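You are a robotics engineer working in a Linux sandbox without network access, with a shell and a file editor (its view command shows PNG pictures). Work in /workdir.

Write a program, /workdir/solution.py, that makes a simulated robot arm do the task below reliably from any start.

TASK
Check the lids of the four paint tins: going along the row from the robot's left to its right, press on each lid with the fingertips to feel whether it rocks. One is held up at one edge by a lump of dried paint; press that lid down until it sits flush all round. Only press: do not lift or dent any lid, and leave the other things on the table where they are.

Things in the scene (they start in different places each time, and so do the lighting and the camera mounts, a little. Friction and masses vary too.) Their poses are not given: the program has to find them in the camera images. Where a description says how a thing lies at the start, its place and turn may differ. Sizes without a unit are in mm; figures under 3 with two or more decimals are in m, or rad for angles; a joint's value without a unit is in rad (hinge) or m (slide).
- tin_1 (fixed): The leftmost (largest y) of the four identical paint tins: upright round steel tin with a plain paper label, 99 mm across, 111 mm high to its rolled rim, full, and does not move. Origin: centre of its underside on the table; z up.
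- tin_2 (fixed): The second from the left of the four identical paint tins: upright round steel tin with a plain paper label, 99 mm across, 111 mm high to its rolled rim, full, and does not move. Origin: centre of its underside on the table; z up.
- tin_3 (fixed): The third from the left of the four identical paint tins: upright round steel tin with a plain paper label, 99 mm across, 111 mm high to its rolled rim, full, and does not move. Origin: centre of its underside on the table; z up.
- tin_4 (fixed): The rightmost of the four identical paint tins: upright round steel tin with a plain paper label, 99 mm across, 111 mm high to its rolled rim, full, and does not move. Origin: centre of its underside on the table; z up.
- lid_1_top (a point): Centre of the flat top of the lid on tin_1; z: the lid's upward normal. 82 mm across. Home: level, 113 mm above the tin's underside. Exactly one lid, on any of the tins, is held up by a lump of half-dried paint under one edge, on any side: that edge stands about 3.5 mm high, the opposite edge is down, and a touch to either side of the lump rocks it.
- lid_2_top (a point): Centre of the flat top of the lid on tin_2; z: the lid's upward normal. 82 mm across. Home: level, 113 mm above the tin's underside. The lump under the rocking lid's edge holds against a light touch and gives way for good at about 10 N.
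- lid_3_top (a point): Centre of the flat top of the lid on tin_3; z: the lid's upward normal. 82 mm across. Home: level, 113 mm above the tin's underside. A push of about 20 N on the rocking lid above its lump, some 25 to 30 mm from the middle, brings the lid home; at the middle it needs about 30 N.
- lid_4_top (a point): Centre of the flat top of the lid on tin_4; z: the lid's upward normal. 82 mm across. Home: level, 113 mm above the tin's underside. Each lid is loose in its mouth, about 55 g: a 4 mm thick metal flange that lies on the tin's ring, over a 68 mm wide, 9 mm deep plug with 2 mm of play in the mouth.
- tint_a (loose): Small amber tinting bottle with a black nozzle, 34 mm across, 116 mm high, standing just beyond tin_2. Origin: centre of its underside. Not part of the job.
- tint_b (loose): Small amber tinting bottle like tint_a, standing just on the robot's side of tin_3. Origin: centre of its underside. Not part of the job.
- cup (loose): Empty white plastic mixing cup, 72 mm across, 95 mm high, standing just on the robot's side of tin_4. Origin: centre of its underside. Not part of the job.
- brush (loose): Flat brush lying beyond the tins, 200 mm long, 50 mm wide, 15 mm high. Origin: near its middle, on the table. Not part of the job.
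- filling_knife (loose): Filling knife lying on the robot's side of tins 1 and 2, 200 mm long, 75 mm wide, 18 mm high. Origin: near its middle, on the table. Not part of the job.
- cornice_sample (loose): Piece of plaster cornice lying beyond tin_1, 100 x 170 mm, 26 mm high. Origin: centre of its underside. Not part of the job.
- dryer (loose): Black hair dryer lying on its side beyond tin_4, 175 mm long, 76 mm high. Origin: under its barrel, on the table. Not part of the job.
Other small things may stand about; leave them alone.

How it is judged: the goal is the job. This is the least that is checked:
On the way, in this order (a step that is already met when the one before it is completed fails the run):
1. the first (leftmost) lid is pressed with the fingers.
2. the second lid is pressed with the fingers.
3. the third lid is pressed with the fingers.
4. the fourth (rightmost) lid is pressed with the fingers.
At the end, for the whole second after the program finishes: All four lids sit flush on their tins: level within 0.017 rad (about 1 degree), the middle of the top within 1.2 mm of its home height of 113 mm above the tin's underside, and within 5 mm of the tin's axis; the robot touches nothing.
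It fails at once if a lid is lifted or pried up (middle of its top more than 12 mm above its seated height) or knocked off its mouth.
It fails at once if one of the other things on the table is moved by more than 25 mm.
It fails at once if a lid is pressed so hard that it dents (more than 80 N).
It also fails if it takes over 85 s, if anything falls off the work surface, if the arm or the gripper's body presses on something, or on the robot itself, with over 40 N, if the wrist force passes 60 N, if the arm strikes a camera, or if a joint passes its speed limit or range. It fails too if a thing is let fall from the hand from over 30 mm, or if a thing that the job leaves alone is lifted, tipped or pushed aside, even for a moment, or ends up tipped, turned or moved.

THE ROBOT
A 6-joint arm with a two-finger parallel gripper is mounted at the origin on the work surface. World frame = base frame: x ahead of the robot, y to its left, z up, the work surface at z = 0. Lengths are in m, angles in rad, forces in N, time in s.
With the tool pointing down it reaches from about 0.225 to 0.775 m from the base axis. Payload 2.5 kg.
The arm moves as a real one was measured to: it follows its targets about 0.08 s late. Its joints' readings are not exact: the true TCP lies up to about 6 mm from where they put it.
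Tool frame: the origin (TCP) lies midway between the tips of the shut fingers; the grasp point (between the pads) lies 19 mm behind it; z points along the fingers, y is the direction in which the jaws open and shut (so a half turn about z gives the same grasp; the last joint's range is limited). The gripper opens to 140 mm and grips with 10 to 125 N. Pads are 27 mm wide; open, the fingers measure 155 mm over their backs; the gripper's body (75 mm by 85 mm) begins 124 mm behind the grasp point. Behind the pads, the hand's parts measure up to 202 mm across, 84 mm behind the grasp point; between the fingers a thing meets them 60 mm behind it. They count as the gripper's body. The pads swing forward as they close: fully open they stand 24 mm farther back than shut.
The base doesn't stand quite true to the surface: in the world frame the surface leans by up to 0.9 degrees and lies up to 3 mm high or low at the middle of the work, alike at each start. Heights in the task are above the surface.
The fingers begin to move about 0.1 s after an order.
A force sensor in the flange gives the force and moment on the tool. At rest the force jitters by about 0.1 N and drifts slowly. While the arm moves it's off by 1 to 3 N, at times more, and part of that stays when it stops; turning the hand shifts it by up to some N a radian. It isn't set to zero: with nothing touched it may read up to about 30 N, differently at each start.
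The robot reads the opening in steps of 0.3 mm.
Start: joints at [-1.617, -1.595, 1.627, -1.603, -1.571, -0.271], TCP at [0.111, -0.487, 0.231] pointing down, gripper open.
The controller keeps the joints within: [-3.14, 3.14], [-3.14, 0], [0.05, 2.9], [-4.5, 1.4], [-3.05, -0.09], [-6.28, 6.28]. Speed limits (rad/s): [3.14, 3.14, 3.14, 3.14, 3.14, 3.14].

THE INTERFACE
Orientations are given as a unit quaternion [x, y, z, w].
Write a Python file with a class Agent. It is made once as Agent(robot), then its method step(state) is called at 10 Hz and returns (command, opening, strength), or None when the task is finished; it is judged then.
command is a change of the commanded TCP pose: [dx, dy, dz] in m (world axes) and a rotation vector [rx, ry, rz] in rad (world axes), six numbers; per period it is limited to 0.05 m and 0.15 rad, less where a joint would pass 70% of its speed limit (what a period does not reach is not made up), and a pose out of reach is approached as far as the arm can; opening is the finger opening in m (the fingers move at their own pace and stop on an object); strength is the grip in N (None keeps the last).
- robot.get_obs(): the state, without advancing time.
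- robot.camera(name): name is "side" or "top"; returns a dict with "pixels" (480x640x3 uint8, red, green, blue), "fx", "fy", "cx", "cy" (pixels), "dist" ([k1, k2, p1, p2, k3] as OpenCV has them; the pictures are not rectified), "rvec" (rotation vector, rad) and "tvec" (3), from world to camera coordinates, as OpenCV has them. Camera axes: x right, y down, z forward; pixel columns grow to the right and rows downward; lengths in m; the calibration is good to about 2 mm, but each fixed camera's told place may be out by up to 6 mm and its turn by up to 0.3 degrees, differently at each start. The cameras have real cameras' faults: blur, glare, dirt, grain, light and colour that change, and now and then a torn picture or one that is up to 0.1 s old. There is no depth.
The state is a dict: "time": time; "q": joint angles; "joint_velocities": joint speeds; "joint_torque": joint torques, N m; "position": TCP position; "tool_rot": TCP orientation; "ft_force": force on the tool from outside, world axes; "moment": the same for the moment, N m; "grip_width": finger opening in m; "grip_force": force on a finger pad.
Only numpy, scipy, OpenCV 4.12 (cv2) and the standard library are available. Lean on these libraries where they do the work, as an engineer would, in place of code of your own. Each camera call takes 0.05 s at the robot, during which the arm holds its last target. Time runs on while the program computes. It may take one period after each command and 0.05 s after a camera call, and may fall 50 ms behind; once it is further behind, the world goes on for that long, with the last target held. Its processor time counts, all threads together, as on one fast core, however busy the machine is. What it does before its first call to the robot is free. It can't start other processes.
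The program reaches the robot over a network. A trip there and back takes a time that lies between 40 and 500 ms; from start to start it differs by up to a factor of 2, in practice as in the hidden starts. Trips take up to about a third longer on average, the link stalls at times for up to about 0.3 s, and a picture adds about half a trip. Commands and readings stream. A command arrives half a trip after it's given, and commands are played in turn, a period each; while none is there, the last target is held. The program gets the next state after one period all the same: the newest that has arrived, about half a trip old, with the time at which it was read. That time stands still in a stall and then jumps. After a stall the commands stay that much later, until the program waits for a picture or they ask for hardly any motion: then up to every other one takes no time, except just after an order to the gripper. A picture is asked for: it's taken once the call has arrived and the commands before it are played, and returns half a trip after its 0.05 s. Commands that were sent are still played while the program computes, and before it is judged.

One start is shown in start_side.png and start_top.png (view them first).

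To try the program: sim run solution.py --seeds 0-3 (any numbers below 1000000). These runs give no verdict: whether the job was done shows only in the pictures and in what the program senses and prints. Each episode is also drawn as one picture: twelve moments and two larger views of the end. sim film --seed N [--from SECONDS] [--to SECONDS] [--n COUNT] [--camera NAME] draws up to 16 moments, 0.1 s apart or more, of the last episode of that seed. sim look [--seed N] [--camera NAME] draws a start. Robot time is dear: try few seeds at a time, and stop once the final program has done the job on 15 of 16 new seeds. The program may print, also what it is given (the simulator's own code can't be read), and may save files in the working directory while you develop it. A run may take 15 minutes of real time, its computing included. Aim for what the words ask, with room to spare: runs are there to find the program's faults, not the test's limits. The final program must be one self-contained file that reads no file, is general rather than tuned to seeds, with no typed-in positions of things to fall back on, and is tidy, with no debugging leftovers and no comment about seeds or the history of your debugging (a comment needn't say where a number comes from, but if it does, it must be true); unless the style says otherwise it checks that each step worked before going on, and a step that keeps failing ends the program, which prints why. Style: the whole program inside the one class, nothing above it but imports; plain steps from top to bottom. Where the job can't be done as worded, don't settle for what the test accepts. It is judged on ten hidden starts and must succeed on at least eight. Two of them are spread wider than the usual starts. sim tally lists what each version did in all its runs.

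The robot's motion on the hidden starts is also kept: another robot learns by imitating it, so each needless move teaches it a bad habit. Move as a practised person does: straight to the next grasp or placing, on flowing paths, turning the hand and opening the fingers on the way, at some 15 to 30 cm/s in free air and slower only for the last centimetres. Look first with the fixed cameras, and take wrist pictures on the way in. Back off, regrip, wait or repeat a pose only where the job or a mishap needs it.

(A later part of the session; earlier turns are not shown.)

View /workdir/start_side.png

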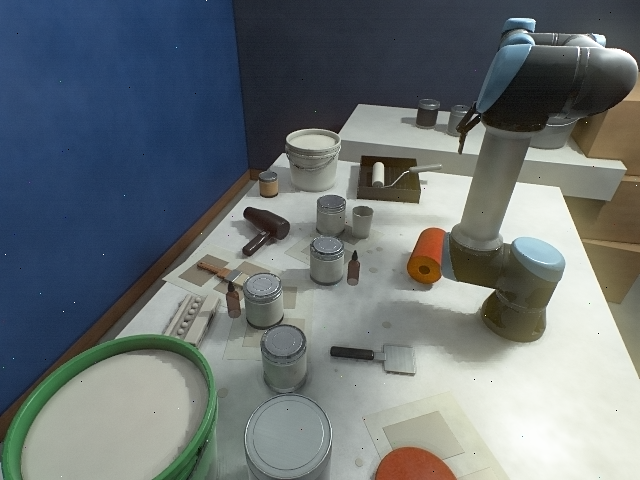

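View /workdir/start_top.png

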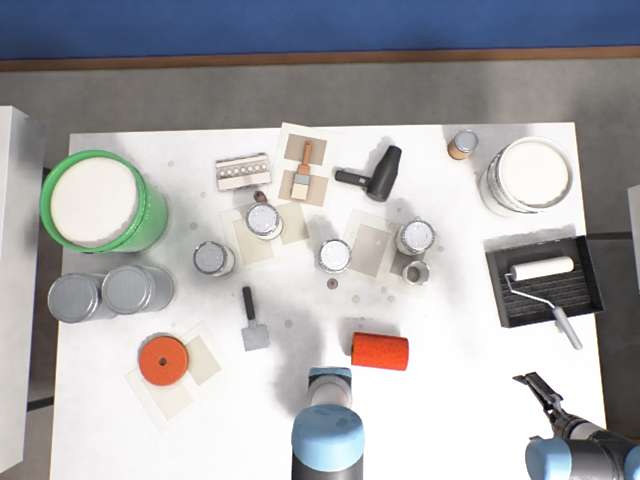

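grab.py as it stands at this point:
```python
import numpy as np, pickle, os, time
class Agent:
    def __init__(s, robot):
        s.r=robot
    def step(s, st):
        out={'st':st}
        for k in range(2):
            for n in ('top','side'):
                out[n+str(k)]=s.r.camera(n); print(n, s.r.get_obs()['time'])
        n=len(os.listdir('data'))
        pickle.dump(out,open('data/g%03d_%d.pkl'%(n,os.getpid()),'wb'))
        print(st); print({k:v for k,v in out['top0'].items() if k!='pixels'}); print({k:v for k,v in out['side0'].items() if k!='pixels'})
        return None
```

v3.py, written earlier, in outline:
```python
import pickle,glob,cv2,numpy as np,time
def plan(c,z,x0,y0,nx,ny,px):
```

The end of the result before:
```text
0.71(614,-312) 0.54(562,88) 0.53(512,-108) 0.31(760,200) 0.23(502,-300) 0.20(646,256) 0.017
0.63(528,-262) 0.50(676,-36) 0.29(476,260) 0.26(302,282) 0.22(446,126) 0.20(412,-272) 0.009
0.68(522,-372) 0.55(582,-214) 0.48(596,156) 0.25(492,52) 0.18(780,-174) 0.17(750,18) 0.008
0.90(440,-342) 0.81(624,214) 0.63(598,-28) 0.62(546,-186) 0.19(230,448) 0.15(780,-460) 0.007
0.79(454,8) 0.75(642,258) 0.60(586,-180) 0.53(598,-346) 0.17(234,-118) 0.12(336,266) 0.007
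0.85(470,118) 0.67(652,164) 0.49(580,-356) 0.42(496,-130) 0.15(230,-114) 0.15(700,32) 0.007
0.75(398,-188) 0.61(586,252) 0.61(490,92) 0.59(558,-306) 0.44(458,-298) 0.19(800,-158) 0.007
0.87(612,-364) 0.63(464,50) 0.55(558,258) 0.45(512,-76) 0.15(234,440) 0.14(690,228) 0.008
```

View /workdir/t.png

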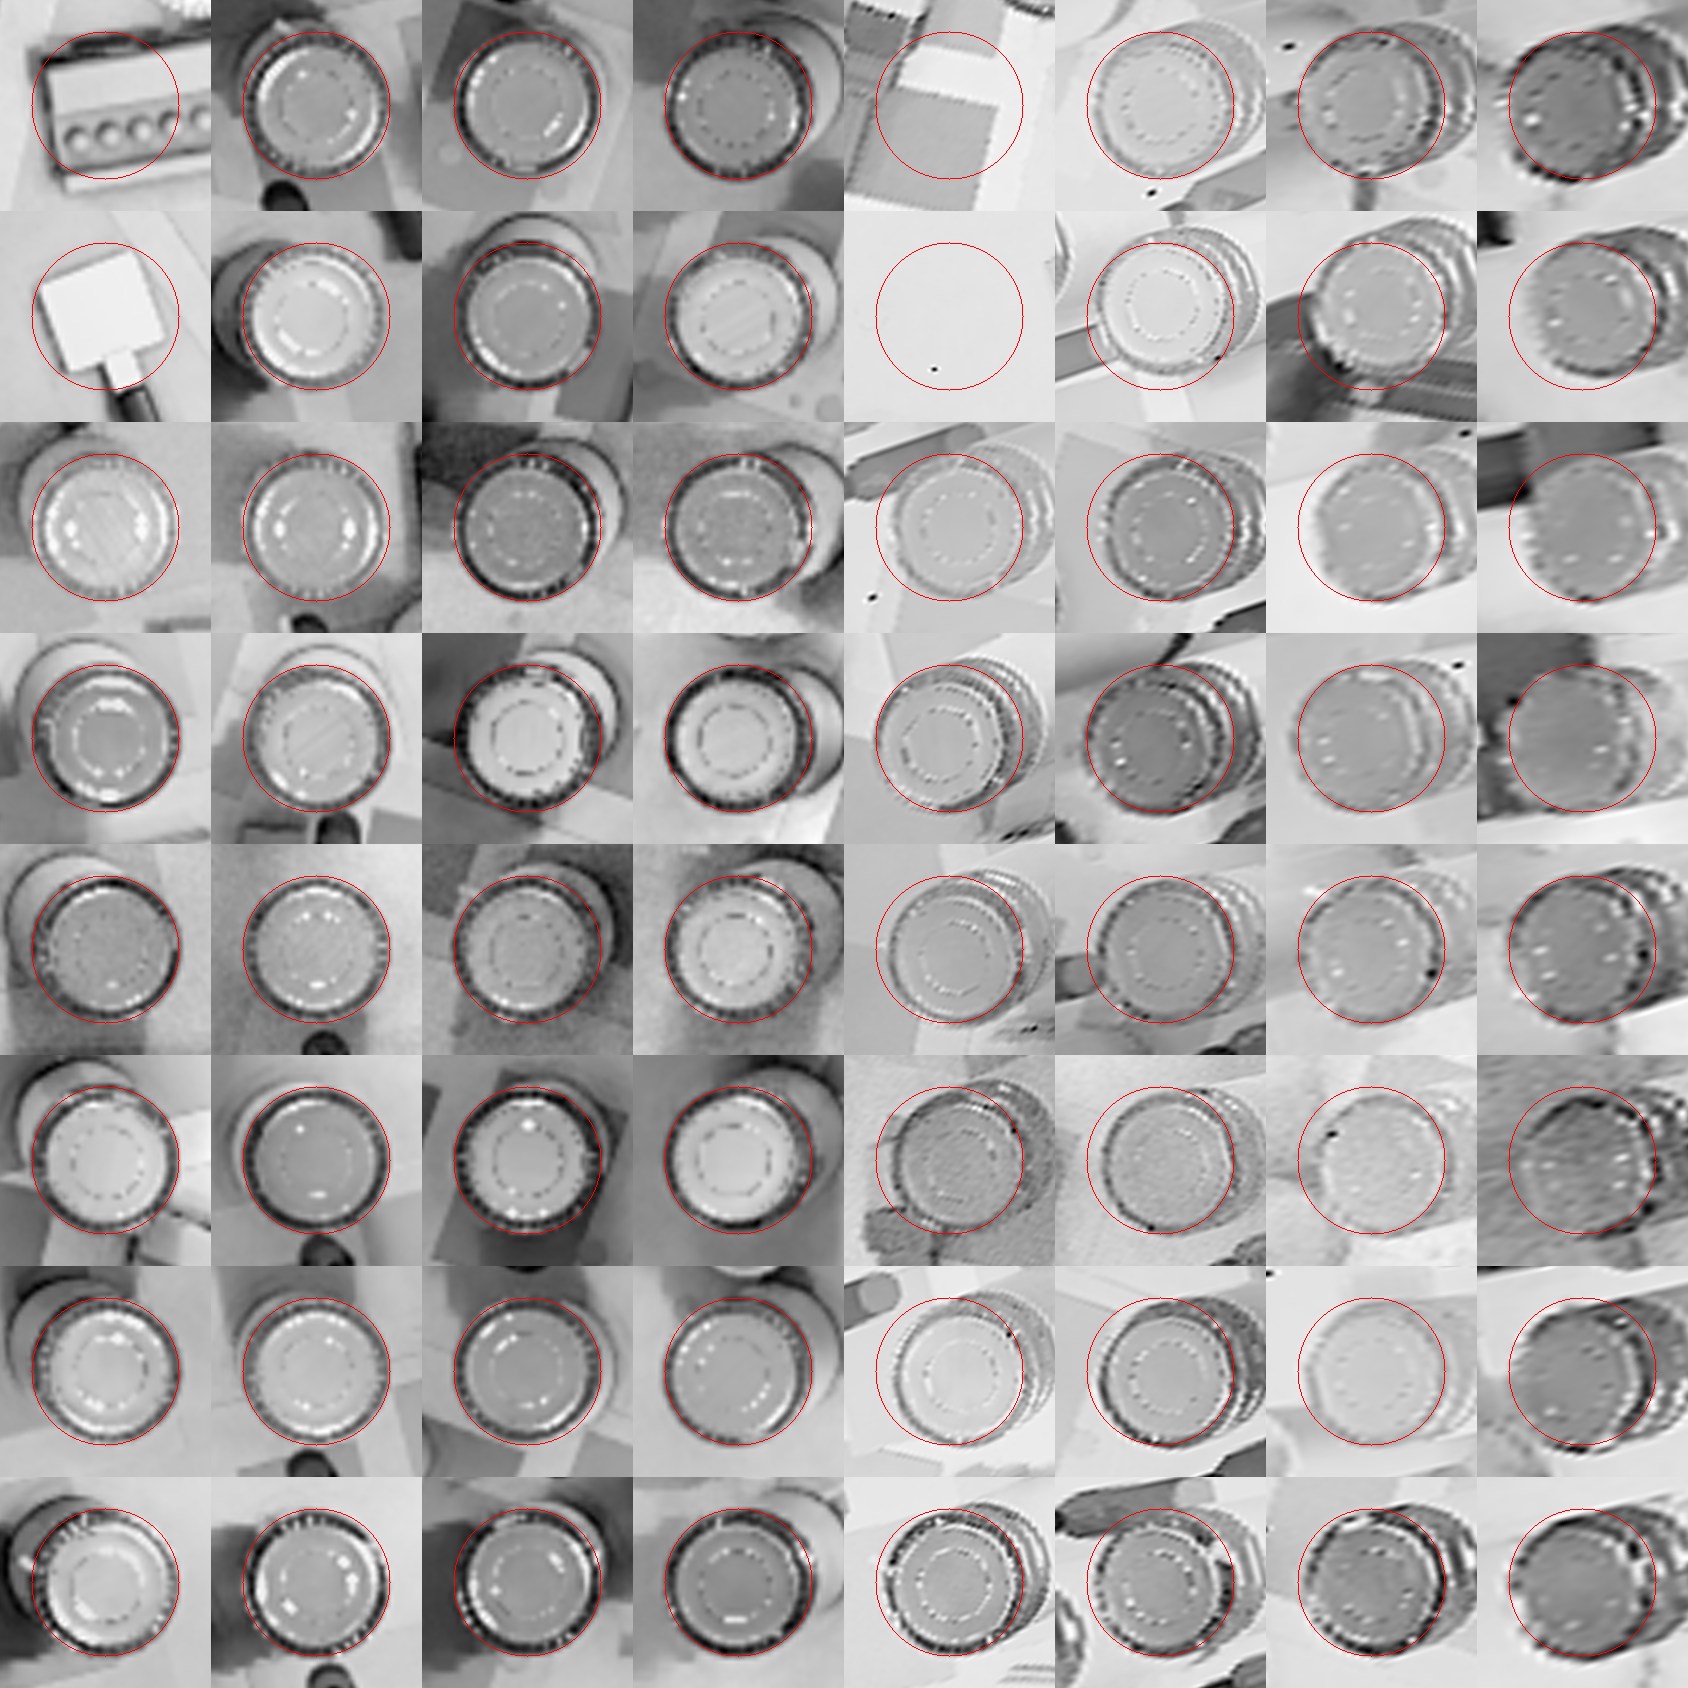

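```bash
cd /workdir; sim run grab.py --seeds 8-23 | grep -c ran; cat > v4.py <<'E'
import pickle,glob,cv2,numpy as np,time,sys
from v3 import plan,score as ridge
fs=sorted(glob.glob('data/g*.pkl'))
px=.002
def score(g,bands,eps=.01,sig=1.):
    g=cv2.GaussianBlur(g,(0,0),sig)
    z=(cv2.Sobel(g,-1,1,0)+1j*cv2.Sobel(g,-1,0,1))/8
    z=z*z/(abs(z)**2+eps**2)
    v,u=np.mgrid[-27:28,-27:28]*px;r=np.hypot(u,v)
    w=sum(((r>=a)&(r<=b))*c for a,b,c in bands);k=w*np.exp(2j*np.arctan2(v,u))/w.sum()
    return cv2.filter2D(z.real.astype('f4'),-1,k.real)+cv2.filter2D(z.imag.astype('f4'),-1,k.imag)
def peaks(s,n):
    s=s.copy();o=[]
    for k in range(n):
        _,v,_,(j,i)=cv2.minMaxLoc(s);o.append((v,i,j));cv2.circle(s,(j,i),30,-1,-1)
    return o
if __name__=='__main__':
  for f in fs:
    d=pickle.load(open(f,'rb'));t=time.time()
    a=score(plan(d['top0'],.111,.2,-.55,320,550,.002),[(.037,.051,1),(.021,.028,1)])
    b=score(plan(d['side0'],.111,.2,-.55,320,550,.002),[(.037,.051,1),(.021,.028,1)])
    o=[]
    for v,i,j in peaks(a,6):
        w=b[max(i-8,0):i+9,max(j-8,0):j+9];_,vb,_,(jj,ii)=cv2.minMaxLoc(w)
        o.append('%.2f/%.2f(%d,%d|%d,%d)'%(v,vb,200+2*i,-550+2*j,2*ii-16,2*jj-16))
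    print(*o,'%.3f'%(time.time()-t))
E
python3 v4.py
```

```text
16
0.61/0.53(654,266|-4,4) 0.59/0.45(514,-108|-6,2) 0.57/0.59(564,90|-2,4) 0.55/0.40(620,-312|2,-2) 0.46/0.29(486,10|-6,8) 0.46/0.28(498,-294|12,12) 0.048
0.60/0.52(530,-258|-8,6) 0.60/0.58(478,258|-12,8) 0.59/0.59(446,120|-6,14) 0.54/0.51(676,-34|-10,12) 0.40/0.24(432,-334|12,-16) 0.40/0.24(414,-264|-8,8) 0.044
0.56/0.54(598,160|2,8) 0.55/0.55(588,-212|-2,4) 0.53/0.56(490,58|4,6) 0.51/0.37(524,-372|2,0) 0.50/0.30(410,-368|-6,16) 0.39/0.10(386,122|-16,12) 0.043
0.68/0.34(442,-346|4,2) 0.64/0.54(620,214|6,-4) 0.60/0.46(598,-28|6,2) 0.58/0.44(544,-182|6,-12) 0.45/0.27(344,-330|6,10) 0.34/0.06(332,-550|2,-16) 0.046
0.61/0.56(452,8|2,6) 0.55/0.43(586,-184|0,10) 0.54/0.60(640,262|4,2) 0.54/0.35(594,-350|6,-6) 0.40/0.19(480,-334|10,16) 0.40/0.12(684,-352|-14,-16) 0.043
0.66/0.62(470,116|2,10) 0.65/0.32(578,-360|8,10) 0.59/0.45(494,-132|4,12) 0.54/0.50(650,166|2,8) 0.37/0.06(298,228|-16,16) 0.36/0.09(308,-538|12,12) 0.043
0.67/0.61(588,256|2,6) 0.65/0.57(398,-188|4,4) 0.62/0.62(492,92|2,8) 0.61/0.43(564,-308|0,2) 0.51/0.36(454,-292|12,10) 0.41/0.14(384,62|14,-14) 0.045
0.60/0.41(614,-364|4,0) 0.56/0.62(564,262|-6,0) 0.54/0.44(464,54|2,-2) 0.52/0.46(510,-72|10,-4) 0.43/-0.01(534,-154|16,-16) 0.42/0.22(506,-340|10,14) 0.044
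0.54/0.35(498,-334|2,14) 0.50/0.46(624,-186|-6,10) 0.49/0.52(516,156|-12,16) 0.44/0.56(534,320|-10,12) 0.40/0.02(380,-332|-14,16) 0.37/0.09(556,234|4,16) 0.045
0.51/0.57(524,152|14,0) 0.45/0.41(534,-216|16,0) 0.45/0.43(654,58|14,6) 0.43/0.41(562,-360|8,6) 0.29/0.14(330,-542|16,-16) 0.29/0.25(446,-324|14,16) 0.042
0.56/0.43(634,-172|-2,-12) 0.55/0.51(590,18|-2,-2) 0.54/0.32(580,-386|-12,-10) 0.52/0.54(500,204|4,-2) 0.43/0.14(818,-422|16,4) 0.39/0.43(460,-372|4,-6) 0.044
0.62/0.45(520,-222|-2,8) 0.58/0.51(408,90|-2,14) 0.53/0.55(556,254|-4,12) 0.53/0.50(484,-24|-2,14) 0.38/0.13(706,34|16,16) 0.37/0.08(610,194|-16,-6) 0.044
0.57/0.53(504,50|-10,-2) 0.53/0.54(604,258|-2,2) 0.48/0.41(536,-350|-4,-16) 0.43/0.44(546,-184|-4,-4) 0.41/0.23(414,-340|-16,2) 0.36/0.12(694,20|-16,-4) 0.042
0.64/0.58(556,358|-4,2) 0.60/0.38(604,-362|4,6) 0.56/0.34(496,-98|0,6) 0.56/0.41(480,150|4,8) 0.43/0.37(476,4|-6,14) 0.41/0.40(524,450|-8,-8) 0.041
0.57/0.56(544,114|-2,12) 0.57/0.46(516,388|-14,8) 0.56/0.42(568,-150|-6,8) 0.53/0.51(630,-8|-4,14) 0.43/0.14(708,34|16,8) 0.41/0.21(814,-396|16,16) 0.042
0.66/0.54(600,244|2,4) 0.60/0.48(598,-186|8,-12) 0.56/0.54(564,18|4,4) 0.53/0.46(464,-340|0,-12) 0.44/0.17(480,66|-2,2) 0.39/0.33(356,-330|16,8) 0.043
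0.57/0.43(584,-336|8,0) 0.57/0.56(590,280|6,4) 0.51/0.55(558,80|4,8) 0.50/0.53(644,-60|10,-6) 0.37/0.22(464,-330|0,4) 0.36/0.11(326,-550|16,0) 0.045
0.64/0.62(584,306|8,-8) 0.64/0.51(438,136|4,-8) 0.57/0.51(508,-34|10,-14) 0.56/0.42(352,-264|8,-16) 0.42/-0.01(540,-108|16,-16) 0.41/0.18(602,220|-8,-10) 0.044
0.55/0.54(598,6|-4,8) 0.52/0.57(500,354|-2,12) 0.51/0.59(444,186|-4,12) 0.50/0.36(542,-350|-10,16) 0.46/-0.05(526,176|16,-16) 0.38/0.23(440,-322|8,16) 0.047
0.60/0.49(628,-344|2,-6) 0.60/0.45(546,-194|-2,0) 0.58/0.48(418,400|4,4) 0.57/0.46(526,10|-4,4) 0.42/0.22(524,90|-16,12) 0.40/0.10(542,-110|-16,6) 0.045
0.56/0.51(592,-84|-2,2) 0.55/0.55(500,236|6,12) 0.55/0.47(544,54|6,10) 0.50/0.53(482,-196|8,0) 0.38/-0.01(296,192|16,-16) 0.38/0.35(560,298|16,14) 0.045
0.63/0.56(472,114|-16,0) 0.58/0.47(660,166|-14,-2) 0.57/0.19(608,-390|-16,10) 0.51/0.45(612,16|-12,8) 0.42/0.29(482,-388|-6,16) 0.41/0.12(392,78|-14,-6) 0.046
0.60/0.56(602,292|-4,0) 0.60/0.48(638,-122|-2,-2) 0.52/0.50(578,54|-4,16) 0.52/0.50(514,-248|6,-2) 0.39/0.08(686,6|-2,-14) 0.37/0.02(508,226|8,16) 0.046
0.64/0.36(492,-382|-8,12) 0.60/0.44(628,168|-6,14) 0.60/0.55(522,-20|0,12) 0.56/0.45(536,-212|4,10) 0.40/0.13(312,-538|4,2) 0.40/0.03(446,18|-12,16) 0.042
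```

```bash
cd /workdir; mkdir -p logs; { echo "import cv2, numpy as np, pickle, os, time"; sed -n '/^def plan/,/return cv2.remap/p' v3.py; sed -n '/^px=/,/return o/p' v4.py; cat <<'E'
class Base:
    def __init__(s,r):
        s.r=r;s.g=s.run();s.log=[];s.tag='';s.open=0.
    def step(s,st):
        s.st=st
        if not s.log: s.cmd=st['position'].copy()
        try: d=next(s.g)
        except StopIteration:
            pickle.dump((s.log,s.tins,s.extra),open('logs/%s_%d_%d.pkl'%(s.name,s.tins[0][0]*1000,s.tins[0][1]*1000),'wb'));return None
        s.cmd=s.cmd+d
        s.log.append(dict(st,cmd=s.cmd.copy(),tag=s.tag))
        return np.r_[d,0,0,0],s.open,125
    def find(s):
        a=score(plan(s.r.camera('top'),.111,.2,-.55,320,550,.002),[(.037,.051,1),(.021,.028,1)])
        b=score(plan(s.r.camera('side'),.111,.2,-.55,320,550,.002),[(.037,.051,1),(.021,.028,1)])
        s.tins=sorted([np.array([.2+.002*i,-.55+.002*j]) for v,i,j in peaks(a+cv2.dilate(b,np.ones((15,15))),4)],key=lambda p:-p[1]);print(s.tins);s.extra=[]
    def go(s,p,v=.25):
        a=s.cmd.copy();n=max(2,int(np.linalg.norm(p-a)/v*15)+1)
        for k in range(1,n+1):
            u=k/n;yield a+(p-a)*(3*u*u-2*u**3)-s.cmd
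    def wait(s,n):
        for k in range(n): yield np.zeros(3)
E
} > base.txt; cat base.txt - > e1.py <<'E'
class Agent(Base):
    name='e1'
    def run(s):
        s.find()
        for i,t in enumerate(s.tins):
            s.tag='go'
            yield from s.go(np.r_[t,.16]);yield from s.go(np.r_[t,.124]);yield from s.wait(6)
            f0=s.st['ft_force'][2];s.tag='p%d'%i
            while s.st['ft_force'][2]-f0<1.5 and s.cmd[2]>.1: yield np.array([0,0,-.0004])
            yield from s.wait(5)
            while s.st['ft_force'][2]-f0<36 and s.cmd[2]>.095: yield np.array([0,0,-.0001])
            yield from s.wait(8)
            s.extra.append((s.r.camera('top'),s.r.camera('side'),s.st))
            while s.st['ft_force'][2]-f0>1.: yield np.array([0,0,.0002])
            s.tag='go'
            yield from s.go(np.r_[t,.16])
E
sim run e1.py --seeds 0-1; python3 -c "import matplotlib"; ls logs pics
```

```text
seed 0: ran (59.53 s)
  peaks (forces smoothed over 0.04 s; joint_speed as a share of its limit): {'wrist_N': 40.38, 'joint_speed': 0.26}
  printed:
    [array([0.478, 0.258]), array([0.446, 0.12 ]), array([ 0.676, -0.034]), array([ 0.53 , -0.258])]
seed 1: ran (58.31 s)
  peaks (forces smoothed over 0.04 s; joint_speed as a share of its limit): {'wrist_N': 41.12, 'joint_speed': 0.21}
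  printed:
    [array([0.62 , 0.214]), array([ 0.598, -0.028]), array([ 0.544, -0.182]), array([ 0.442, -0.346])]
seed 0 drawn, picture: /workdir/pics/film_26_0.png
seed 1 drawn, picture: /workdir/pics/film_26_1.png
2 run
logs:
e1_478_258.pkl
e1_620_213.pkl

pics:
film_26_0.png
film_26_1.png
Traceback (most recent call last):
  File "<string>", line 1, in <module>
    import matplotlib
ModuleNotFoundError: No module named 'matplotlib'
```

```bash
cd /workdir; cat > pl.py <<'E'
import cv2,numpy as np
def plot(series,xl=None,yl=None,title='',W=480,H=380,dots=True):
    im=np.full((H,W,3),255,'u1')
    X=np.concatenate([s[0] for s in series]);Y=np.concatenate([s[1] for s in series])
    xl=xl or (X.min(),X.max()+1e-9);yl=yl or (Y.min(),Y.max()+1e-9)
    fx=lambda x:int(45+(x-xl[0])/(xl[1]-xl[0])*(W-55));fy=lambda y:int(H-25-(y-yl[0])/(yl[1]-yl[0])*(H-45))
    for l,f,ax in((xl,fx,0),(yl,fy,1)):
        st=10**np.floor(np.log10((l[1]-l[0])/4));st*=1 if (l[1]-l[0])/st<10 else 2 if (l[1]-l[0])/st<20 else 5
        for v in np.arange(np.ceil(l[0]/st)*st,l[1],st):
            if ax: cv2.line(im,(45,f(v)),(W,f(v)),(225,)*3);cv2.putText(im,'%g'%round(v,4),(2,f(v)+4),0,.4,(0,0,0))
            else: cv2.line(im,(f(v),20),(f(v),H-25),(225,)*3);cv2.putText(im,'%g'%round(v,4),(f(v)-12,H-8),0,.4,(0,0,0))
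    for s,c in zip(series,[(255,0,0),(0,0,255),(0,150,0),(200,0,200),(0,150,200),(0,0,0)]*9):
        P=np.array([(fx(x),fy(y)) for x,y in zip(*s)]).clip(-5000,5000).astype('i4');cv2.polylines(im,[P],False,c,1,16)
        if dots:
            for p in P: cv2.circle(im,tuple(map(int,p)),2,c,-1)
    cv2.putText(im,title,(50,14),0,.5,(0,0,0));return im
E
cat > a1.py <<'E'
import pickle,glob,sys
from pl import *
rows=[]
for f in sorted(glob.glob('logs/e1*')):
    L,T,E=pickle.load(open(f,'rb'));r=[];r2=[]
    for i in range(4):
        l=[x for x in L if x['tag']=='p%d'%i];g=lambda k:np.array([x[k] for x in l])
        F=g('ft_force')-g('ft_force')[0];M=g('moment')-g('moment')[0];z=g('position')[:,2]*1e3;c=g('cmd')[:,2]*1e3
        k=F[:,2]>.7;z0=z[k].max()
        r.append(plot([(z,F[:,2]),(c,F[:,2]),(z,F[:,0]),(z,F[:,1])],xl=(z0-5,z0+1),yl=(-5,42),title=f+str(i)))
        k=F[:,2]>2;h=.23
        r2.append(plot([(F[k,2],(-(M[k,1]+h*F[k,0])/F[k,2])*1e3),(F[k,2],((M[k,0]-h*F[k,1])/F[k,2])*1e3),(F[k,2],-M[k,1]/F[k,2]*1e3),(F[k,2],M[k,0]/F[k,2]*1e3)],yl=(-50,50),title='cop x,y'))
    rows+=[np.hstack(r),np.hstack(r2)]
cv2.imwrite('t.png',np.vstack(rows))
E
python3 a1.py
```

View /workdir/t.png

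View /workdir/pics/film_26_0.png

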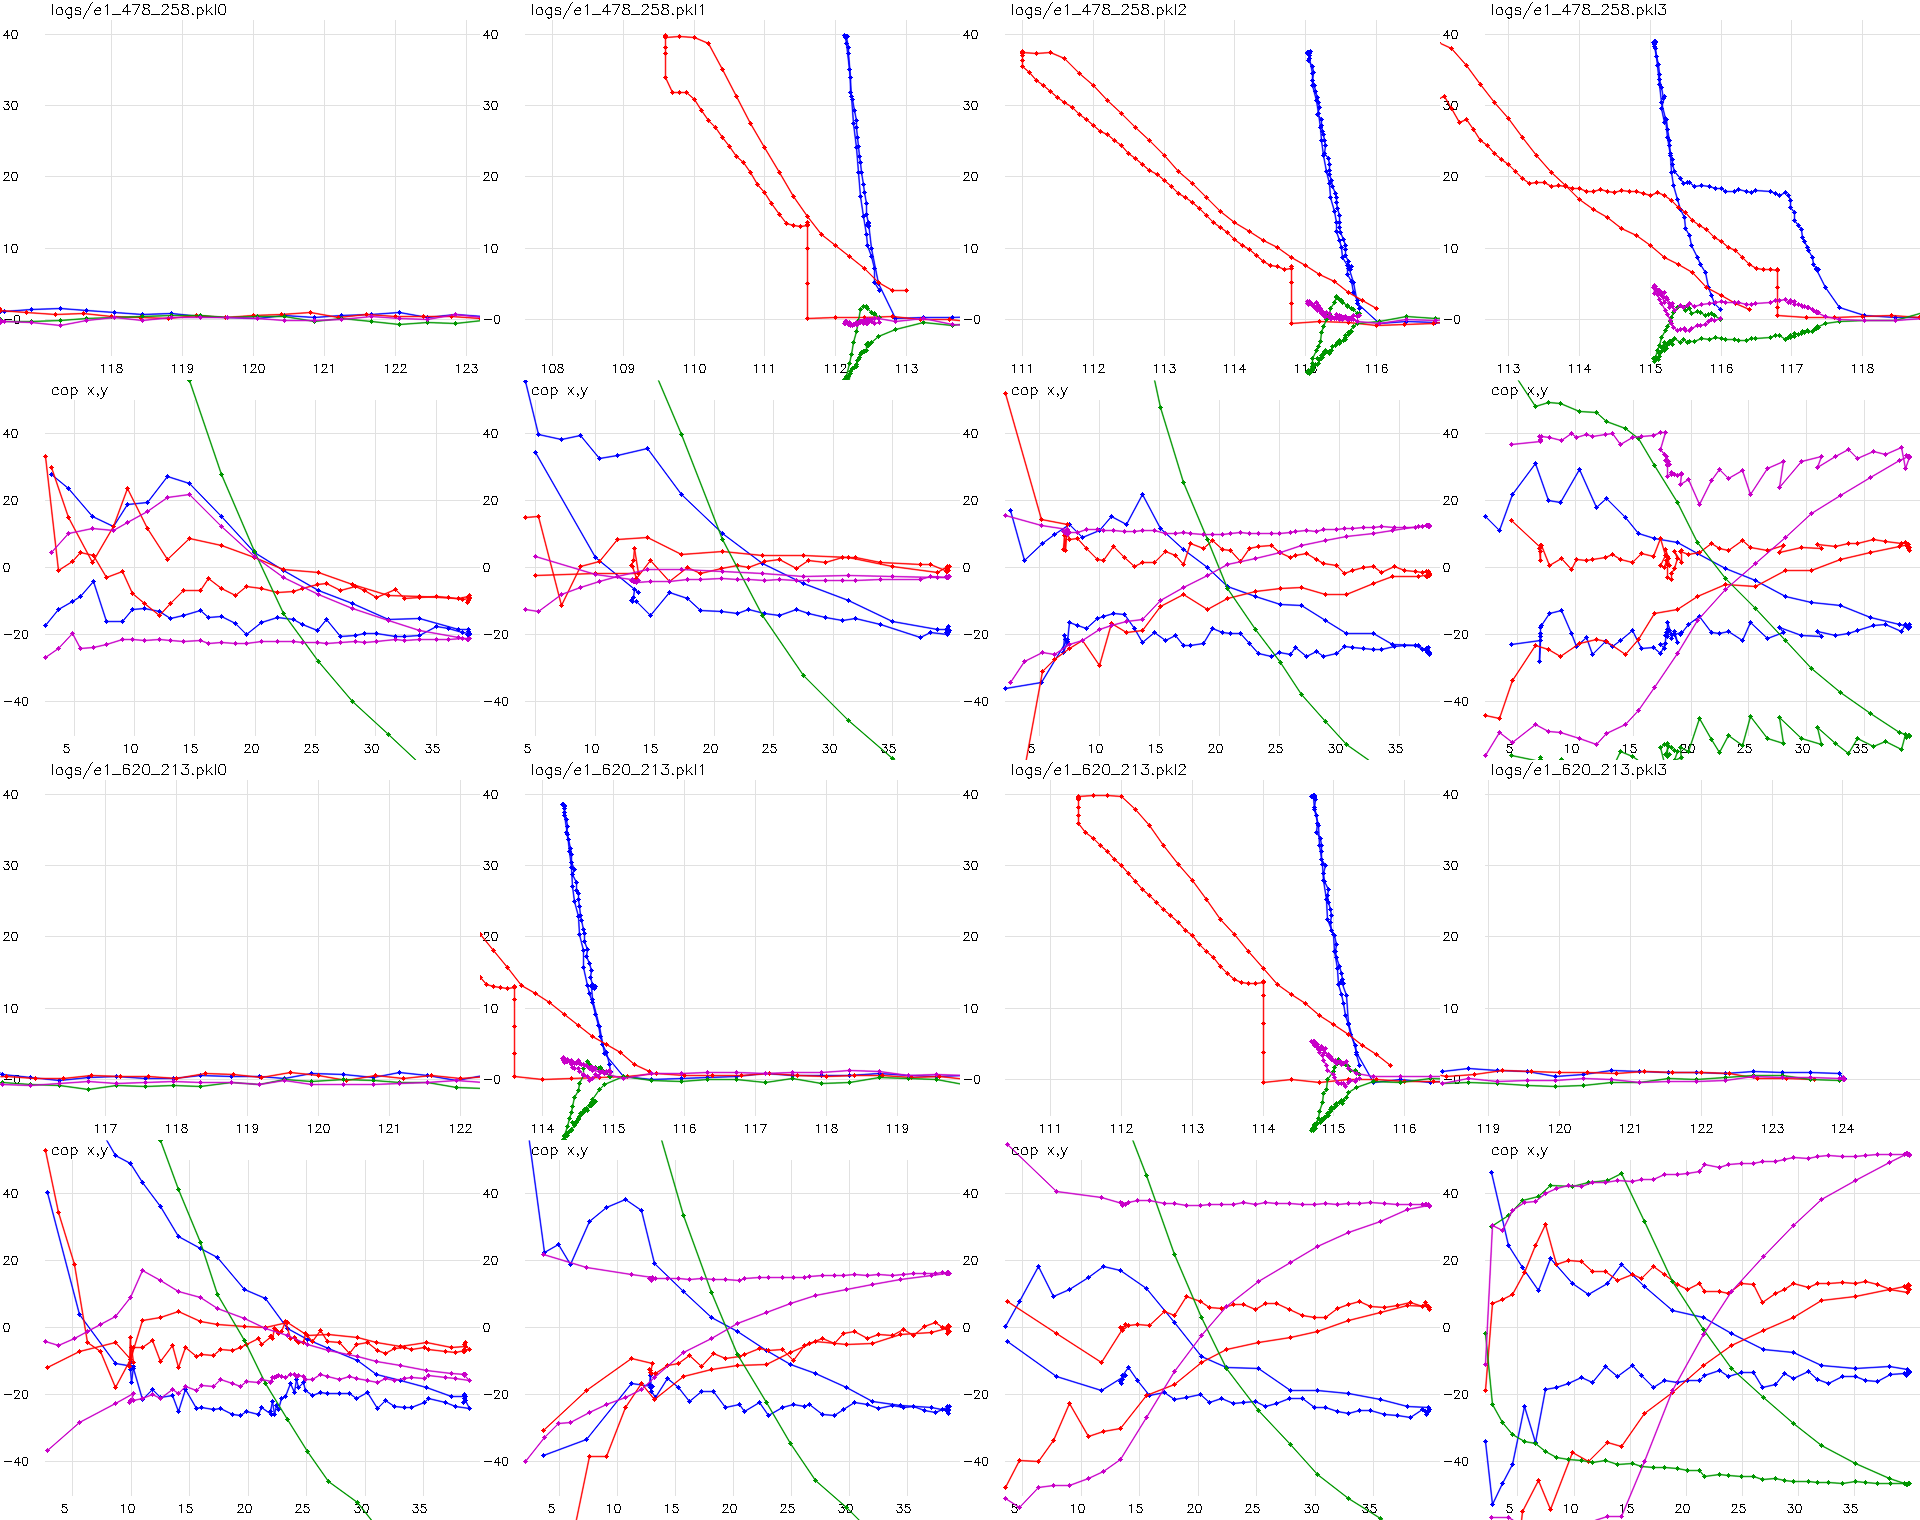

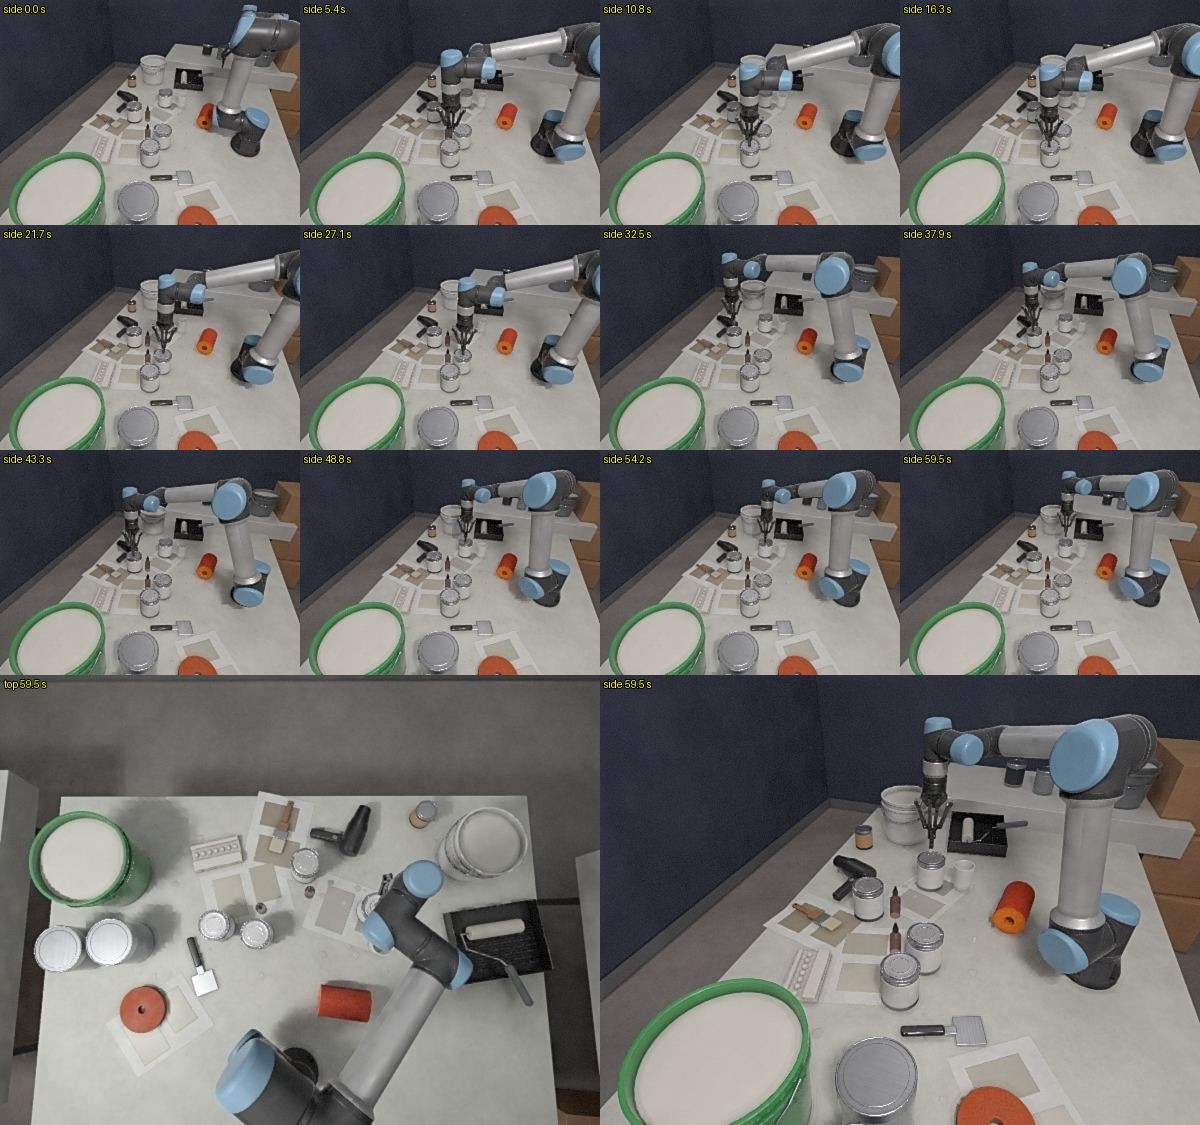

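```bash
cd /workdir; cat > a2.py <<'E'
import pickle,glob,sys
from pl import *
rows=[]
for f in sorted(glob.glob('logs/e1*')):
    L,T,E=pickle.load(open(f,'rb'));r=[];r2=[]
    for i in range(4):
        l=[x for x in L if x['tag']=='p%d'%i];g=lambda k:np.array([x[k] for x in l])
        F=g('ft_force')-g('ft_force')[0];z=g('position')[:,2]*1e3;c=g('cmd')[:,2]*1e3
        j=np.argmax(F[:,2]);rr=np.hypot(*T[i]);k=F[j,2]/(z[j]-c.min());print(rr.round(3),'k',k.round(1),(k*rr).round(2),'sag',(z[0]-c[0]-.4).round(2),'lag',(z[10]-c[10])/4, (g('position')[j]-g('cmd')[j])[:2]*1e3, g('grip_width')[j])
        r2.append(plot([(z,F[:,2])],xl=(110,119),yl=(-5,42)))
        c=E[i][1];K=np.array([[c['fx'],0,c['cx']],[0,c['fy'],c['cy']],[0,0,1]])
        u,v=cv2.projectPoints(np.r_[T[i],.113][None],c['rvec'],c['tvec'],K,c['dist'])[0].ravel().astype(int)
        r.append(cv2.resize(c['pixels'][v-45:v+31,u-48:u+48,::-1],(480,380),interpolation=cv2.INTER_CUBIC))
    rows+=[np.hstack(r),np.hstack(r2)]
cv2.imwrite('t.png',np.vstack(rows))
E
python3 a2.py
cat > v5.py <<'E'
import pickle,glob,cv2,numpy as np
from v3 import plan,score as ridge
from v4 import score,peaks,fs
D=[]
for f in fs:
    d=pickle.load(open(f,'rb'))
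    for k in '01':
        A=plan(d['top'+k],.112,.2,-.55,320,550,.002);B=plan(d['side'+k],.112,.2,-.55,320,550,.002)
        if k=='0':
            bd=[(.037,.051,1),(.021,.028,1)];gt=peaks(score(A,bd)+cv2.dilate(score(B,bd),np.ones((19,19))),4)
        D.append((A,B,gt))
def ev(name,fn):
    lo=[];hi=[]
    for A,B,gt in D:
        s=fn(A,B).copy();t=[]
        for v,i,j in gt: t.append(s[i-4:i+5,j-4:j+5].max())
        for v,i,j in gt: cv2.circle(s,(j,i),40,-9,-1)
        lo.append(min(t));hi.append(s.max())
    lo=np.array(lo);hi=np.array(hi);print(name,'true min %.2f mean %.2f  false max %.2f mean %.2f  margin min %.2f  ratio %.2f'%(lo.min(),lo.mean(),hi.max(),hi.mean(),(lo-hi).min(),(hi/lo).max()))
dl=lambda b:cv2.dilate(b,np.ones((21,21)))
for bd in ([(.037,.051,1),(.021,.028,1)],[(.039,.051,1)],[(.039,.051,1),(.021,.028,2)],[(.039,.051,1),(.021,.028,1),(.030,.035,-1)]):
  for eps,sig in((.01,1),(.02,1),(.04,1),(.02,.5)):
    print(bd,eps,sig)
    ev(' top',lambda A,B:score(A,bd,eps,sig));ev(' both',lambda A,B:score(A,bd,eps,sig)+dl(score(B,bd,eps,sig)))
E
python3 v5.py
```

View /workdir/t.png

```text
0.543 k 13.2 7.19 sag 0.01 lag 0.3132449954991863 [1.51230248 0.38147568] 0.0
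0.462 k 15.7 7.27 sag -0.01 lag 0.3129668397225629 [ 1.67297606 -0.04565022] 0.0
0.677 k 9.2 6.26 sag 0.01 lag 0.3124427961894263 [ 1.55866927 -0.34758019] 0.0
0.589 k 11.2 6.62 sag 0.01 lag 0.31842537225922385 [ 1.38126251 -1.14042299] 0.0
0.656 k 10.2 6.7 sag 0.0 lag 0.3851527069233711 [1.3671473  0.25751159] -0.0
0.599 k 11.4 6.82 sag -0.0 lag 0.37949469477767295 [ 1.4871698  -0.33765568] 0.0
0.574 k 12.0 6.88 sag 0.01 lag 0.3886577612148159 [ 1.40709986 -0.81281135] 0.0
0.561 k 13.1 7.33 sag 0.01 lag 0.38348675699192825 [ 0.98160633 -1.16756299] 0.0
[(0.037, 0.051, 1), (0.021, 0.028, 1)] 0.01 1
 top true min 0.40 mean 0.53  false max 0.51 mean 0.42  margin min 0.01  ratio 0.98
 both true min 0.78 mean 0.96  false max 0.86 mean 0.69  margin min 0.03  ratio 0.96
[(0.037, 0.051, 1), (0.021, 0.028, 1)] 0.02 1
 top true min 0.30 mean 0.48  false max 0.44 mean 0.34  margin min 0.03  ratio 0.90
 both true min 0.67 mean 0.87  false max 0.76 mean 0.58  margin min 0.09  ratio 0.89
[(0.037, 0.051, 1), (0.021, 0.028, 1)] 0.04 1
 top true min 0.18 mean 0.38  false max 0.35 mean 0.26  margin min -0.03  ratio 1.16
 both true min 0.48 mean 0.72  false max 0.62 mean 0.45  margin min 0.10  ratio 0.85
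[(0.037, 0.051, 1), (0.021, 0.028, 1)] 0.02 0.5
 top true min 0.30 mean 0.44  false max 0.45 mean 0.33  margin min 0.02  ratio 0.94
 both true min 0.65 mean 0.81  false max 0.76 mean 0.56  margin min 0.04  ratio 0.94
[(0.039, 0.051, 1)] 0.01 1
 top true min 0.48 mean 0.61  false max 0.54 mean 0.47  margin min 0.06  ratio 0.90
 both true min 0.96 mean 1.14  false max 1.01 mean 0.77  margin min 0.16  ratio 0.87
[(0.039, 0.051, 1)] 0.02 1
 top true min 0.38 mean 0.56  false max 0.44 mean 0.39  margin min 0.03  ratio 0.91
 both true min 0.83 mean 1.06  false max 0.87 mean 0.66  margin min 0.19  ratio 0.82
[(0.039, 0.051, 1)] 0.04 1
 top true min 0.23 mean 0.45  false max 0.35 mean 0.31  margin min -0.04  ratio 1.17
 both true min 0.62 mean 0.89  false max 0.63 mean 0.51  margin min 0.19  ratio 0.76
[(0.039, 0.051, 1)] 0.02 0.5
 top true min 0.39 mean 0.51  false max 0.41 mean 0.36  margin min 0.04  ratio 0.91
 both true min 0.82 mean 0.97  false max 0.82 mean 0.62  margin min 0.11  ratio 0.88
[(0.039, 0.051, 1), (0.021, 0.028, 2)] 0.01 1
 top true min 0.31 mean 0.46  false max 0.56 mean 0.45  margin min -0.12  ratio 1.31
 both true min 0.68 mean 0.85  false max 0.94 mean 0.75  margin min -0.09  ratio 1.11
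[(0.039, 0.051, 1), (0.021, 0.028, 2)] 0.02 1
 top true min 0.24 mean 0.40  false max 0.49 mean 0.38  margin min -0.11  ratio 1.38
 both true min 0.57 mean 0.75  false max 0.83 mean 0.64  margin min -0.05  ratio 1.07
[(0.039, 0.051, 1), (0.021, 0.028, 2)] 0.04 1
 top true min 0.14 mean 0.31  false max 0.39 mean 0.29  margin min -0.12  ratio 1.69
 both true min 0.41 mean 0.60  false max 0.68 mean 0.51  margin min -0.08  ratio 1.16
[(0.039, 0.051, 1), (0.021, 0.028, 2)] 0.02 0.5
 top true min 0.25 mean 0.37  false max 0.49 mean 0.38  margin min -0.10  ratio 1.32
 both true min 0.56 mean 0.71  false max 0.82 mean 0.62  margin min -0.10  ratio 1.17
[(0.039, 0.051, 1), (0.021, 0.028, 1), (0.03, 0.035, -1)] 0.01 1
 top true min 0.43 mean 0.55  false max 0.57 mean 0.48  margin min -0.04  ratio 1.09
 both true min 0.91 mean 1.06  false max 1.01 mean 0.79  margin min 0.04  ratio 0.96
[(0.039, 0.051, 1), (0.021, 0.028, 1), (0.03, 0.035, -1)] 0.02 1
 top true min 0.38 mean 0.51  false max 0.50 mean 0.41  margin min -0.04  ratio 1.10
 both true min 0.78 mean 0.98  false max 0.86 mean 0.68  margin min 0.08  ratio 0.91
[(0.039, 0.051, 1), (0.021, 0.028, 1), (0.03, 0.035, -1)] 0.04 1
 top true min 0.23 mean 0.42  false max 0.42 mean 0.33  margin min -0.05  ratio 1.22
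 both true min 0.58 mean 0.83  false max 0.66 mean 0.54  margin min 0.13  ratio 0.82
[(0.039, 0.051, 1), (0.021, 0.028, 1), (0.03, 0.035, -1)] 0.02 0.5
 top true min 0.37 mean 0.47  false max 0.47 mean 0.39  margin min -0.05  ratio 1.12
 both true min 0.77 mean 0.91  false max 0.82 mean 0.65  margin min 0.10  ratio 0.89
```

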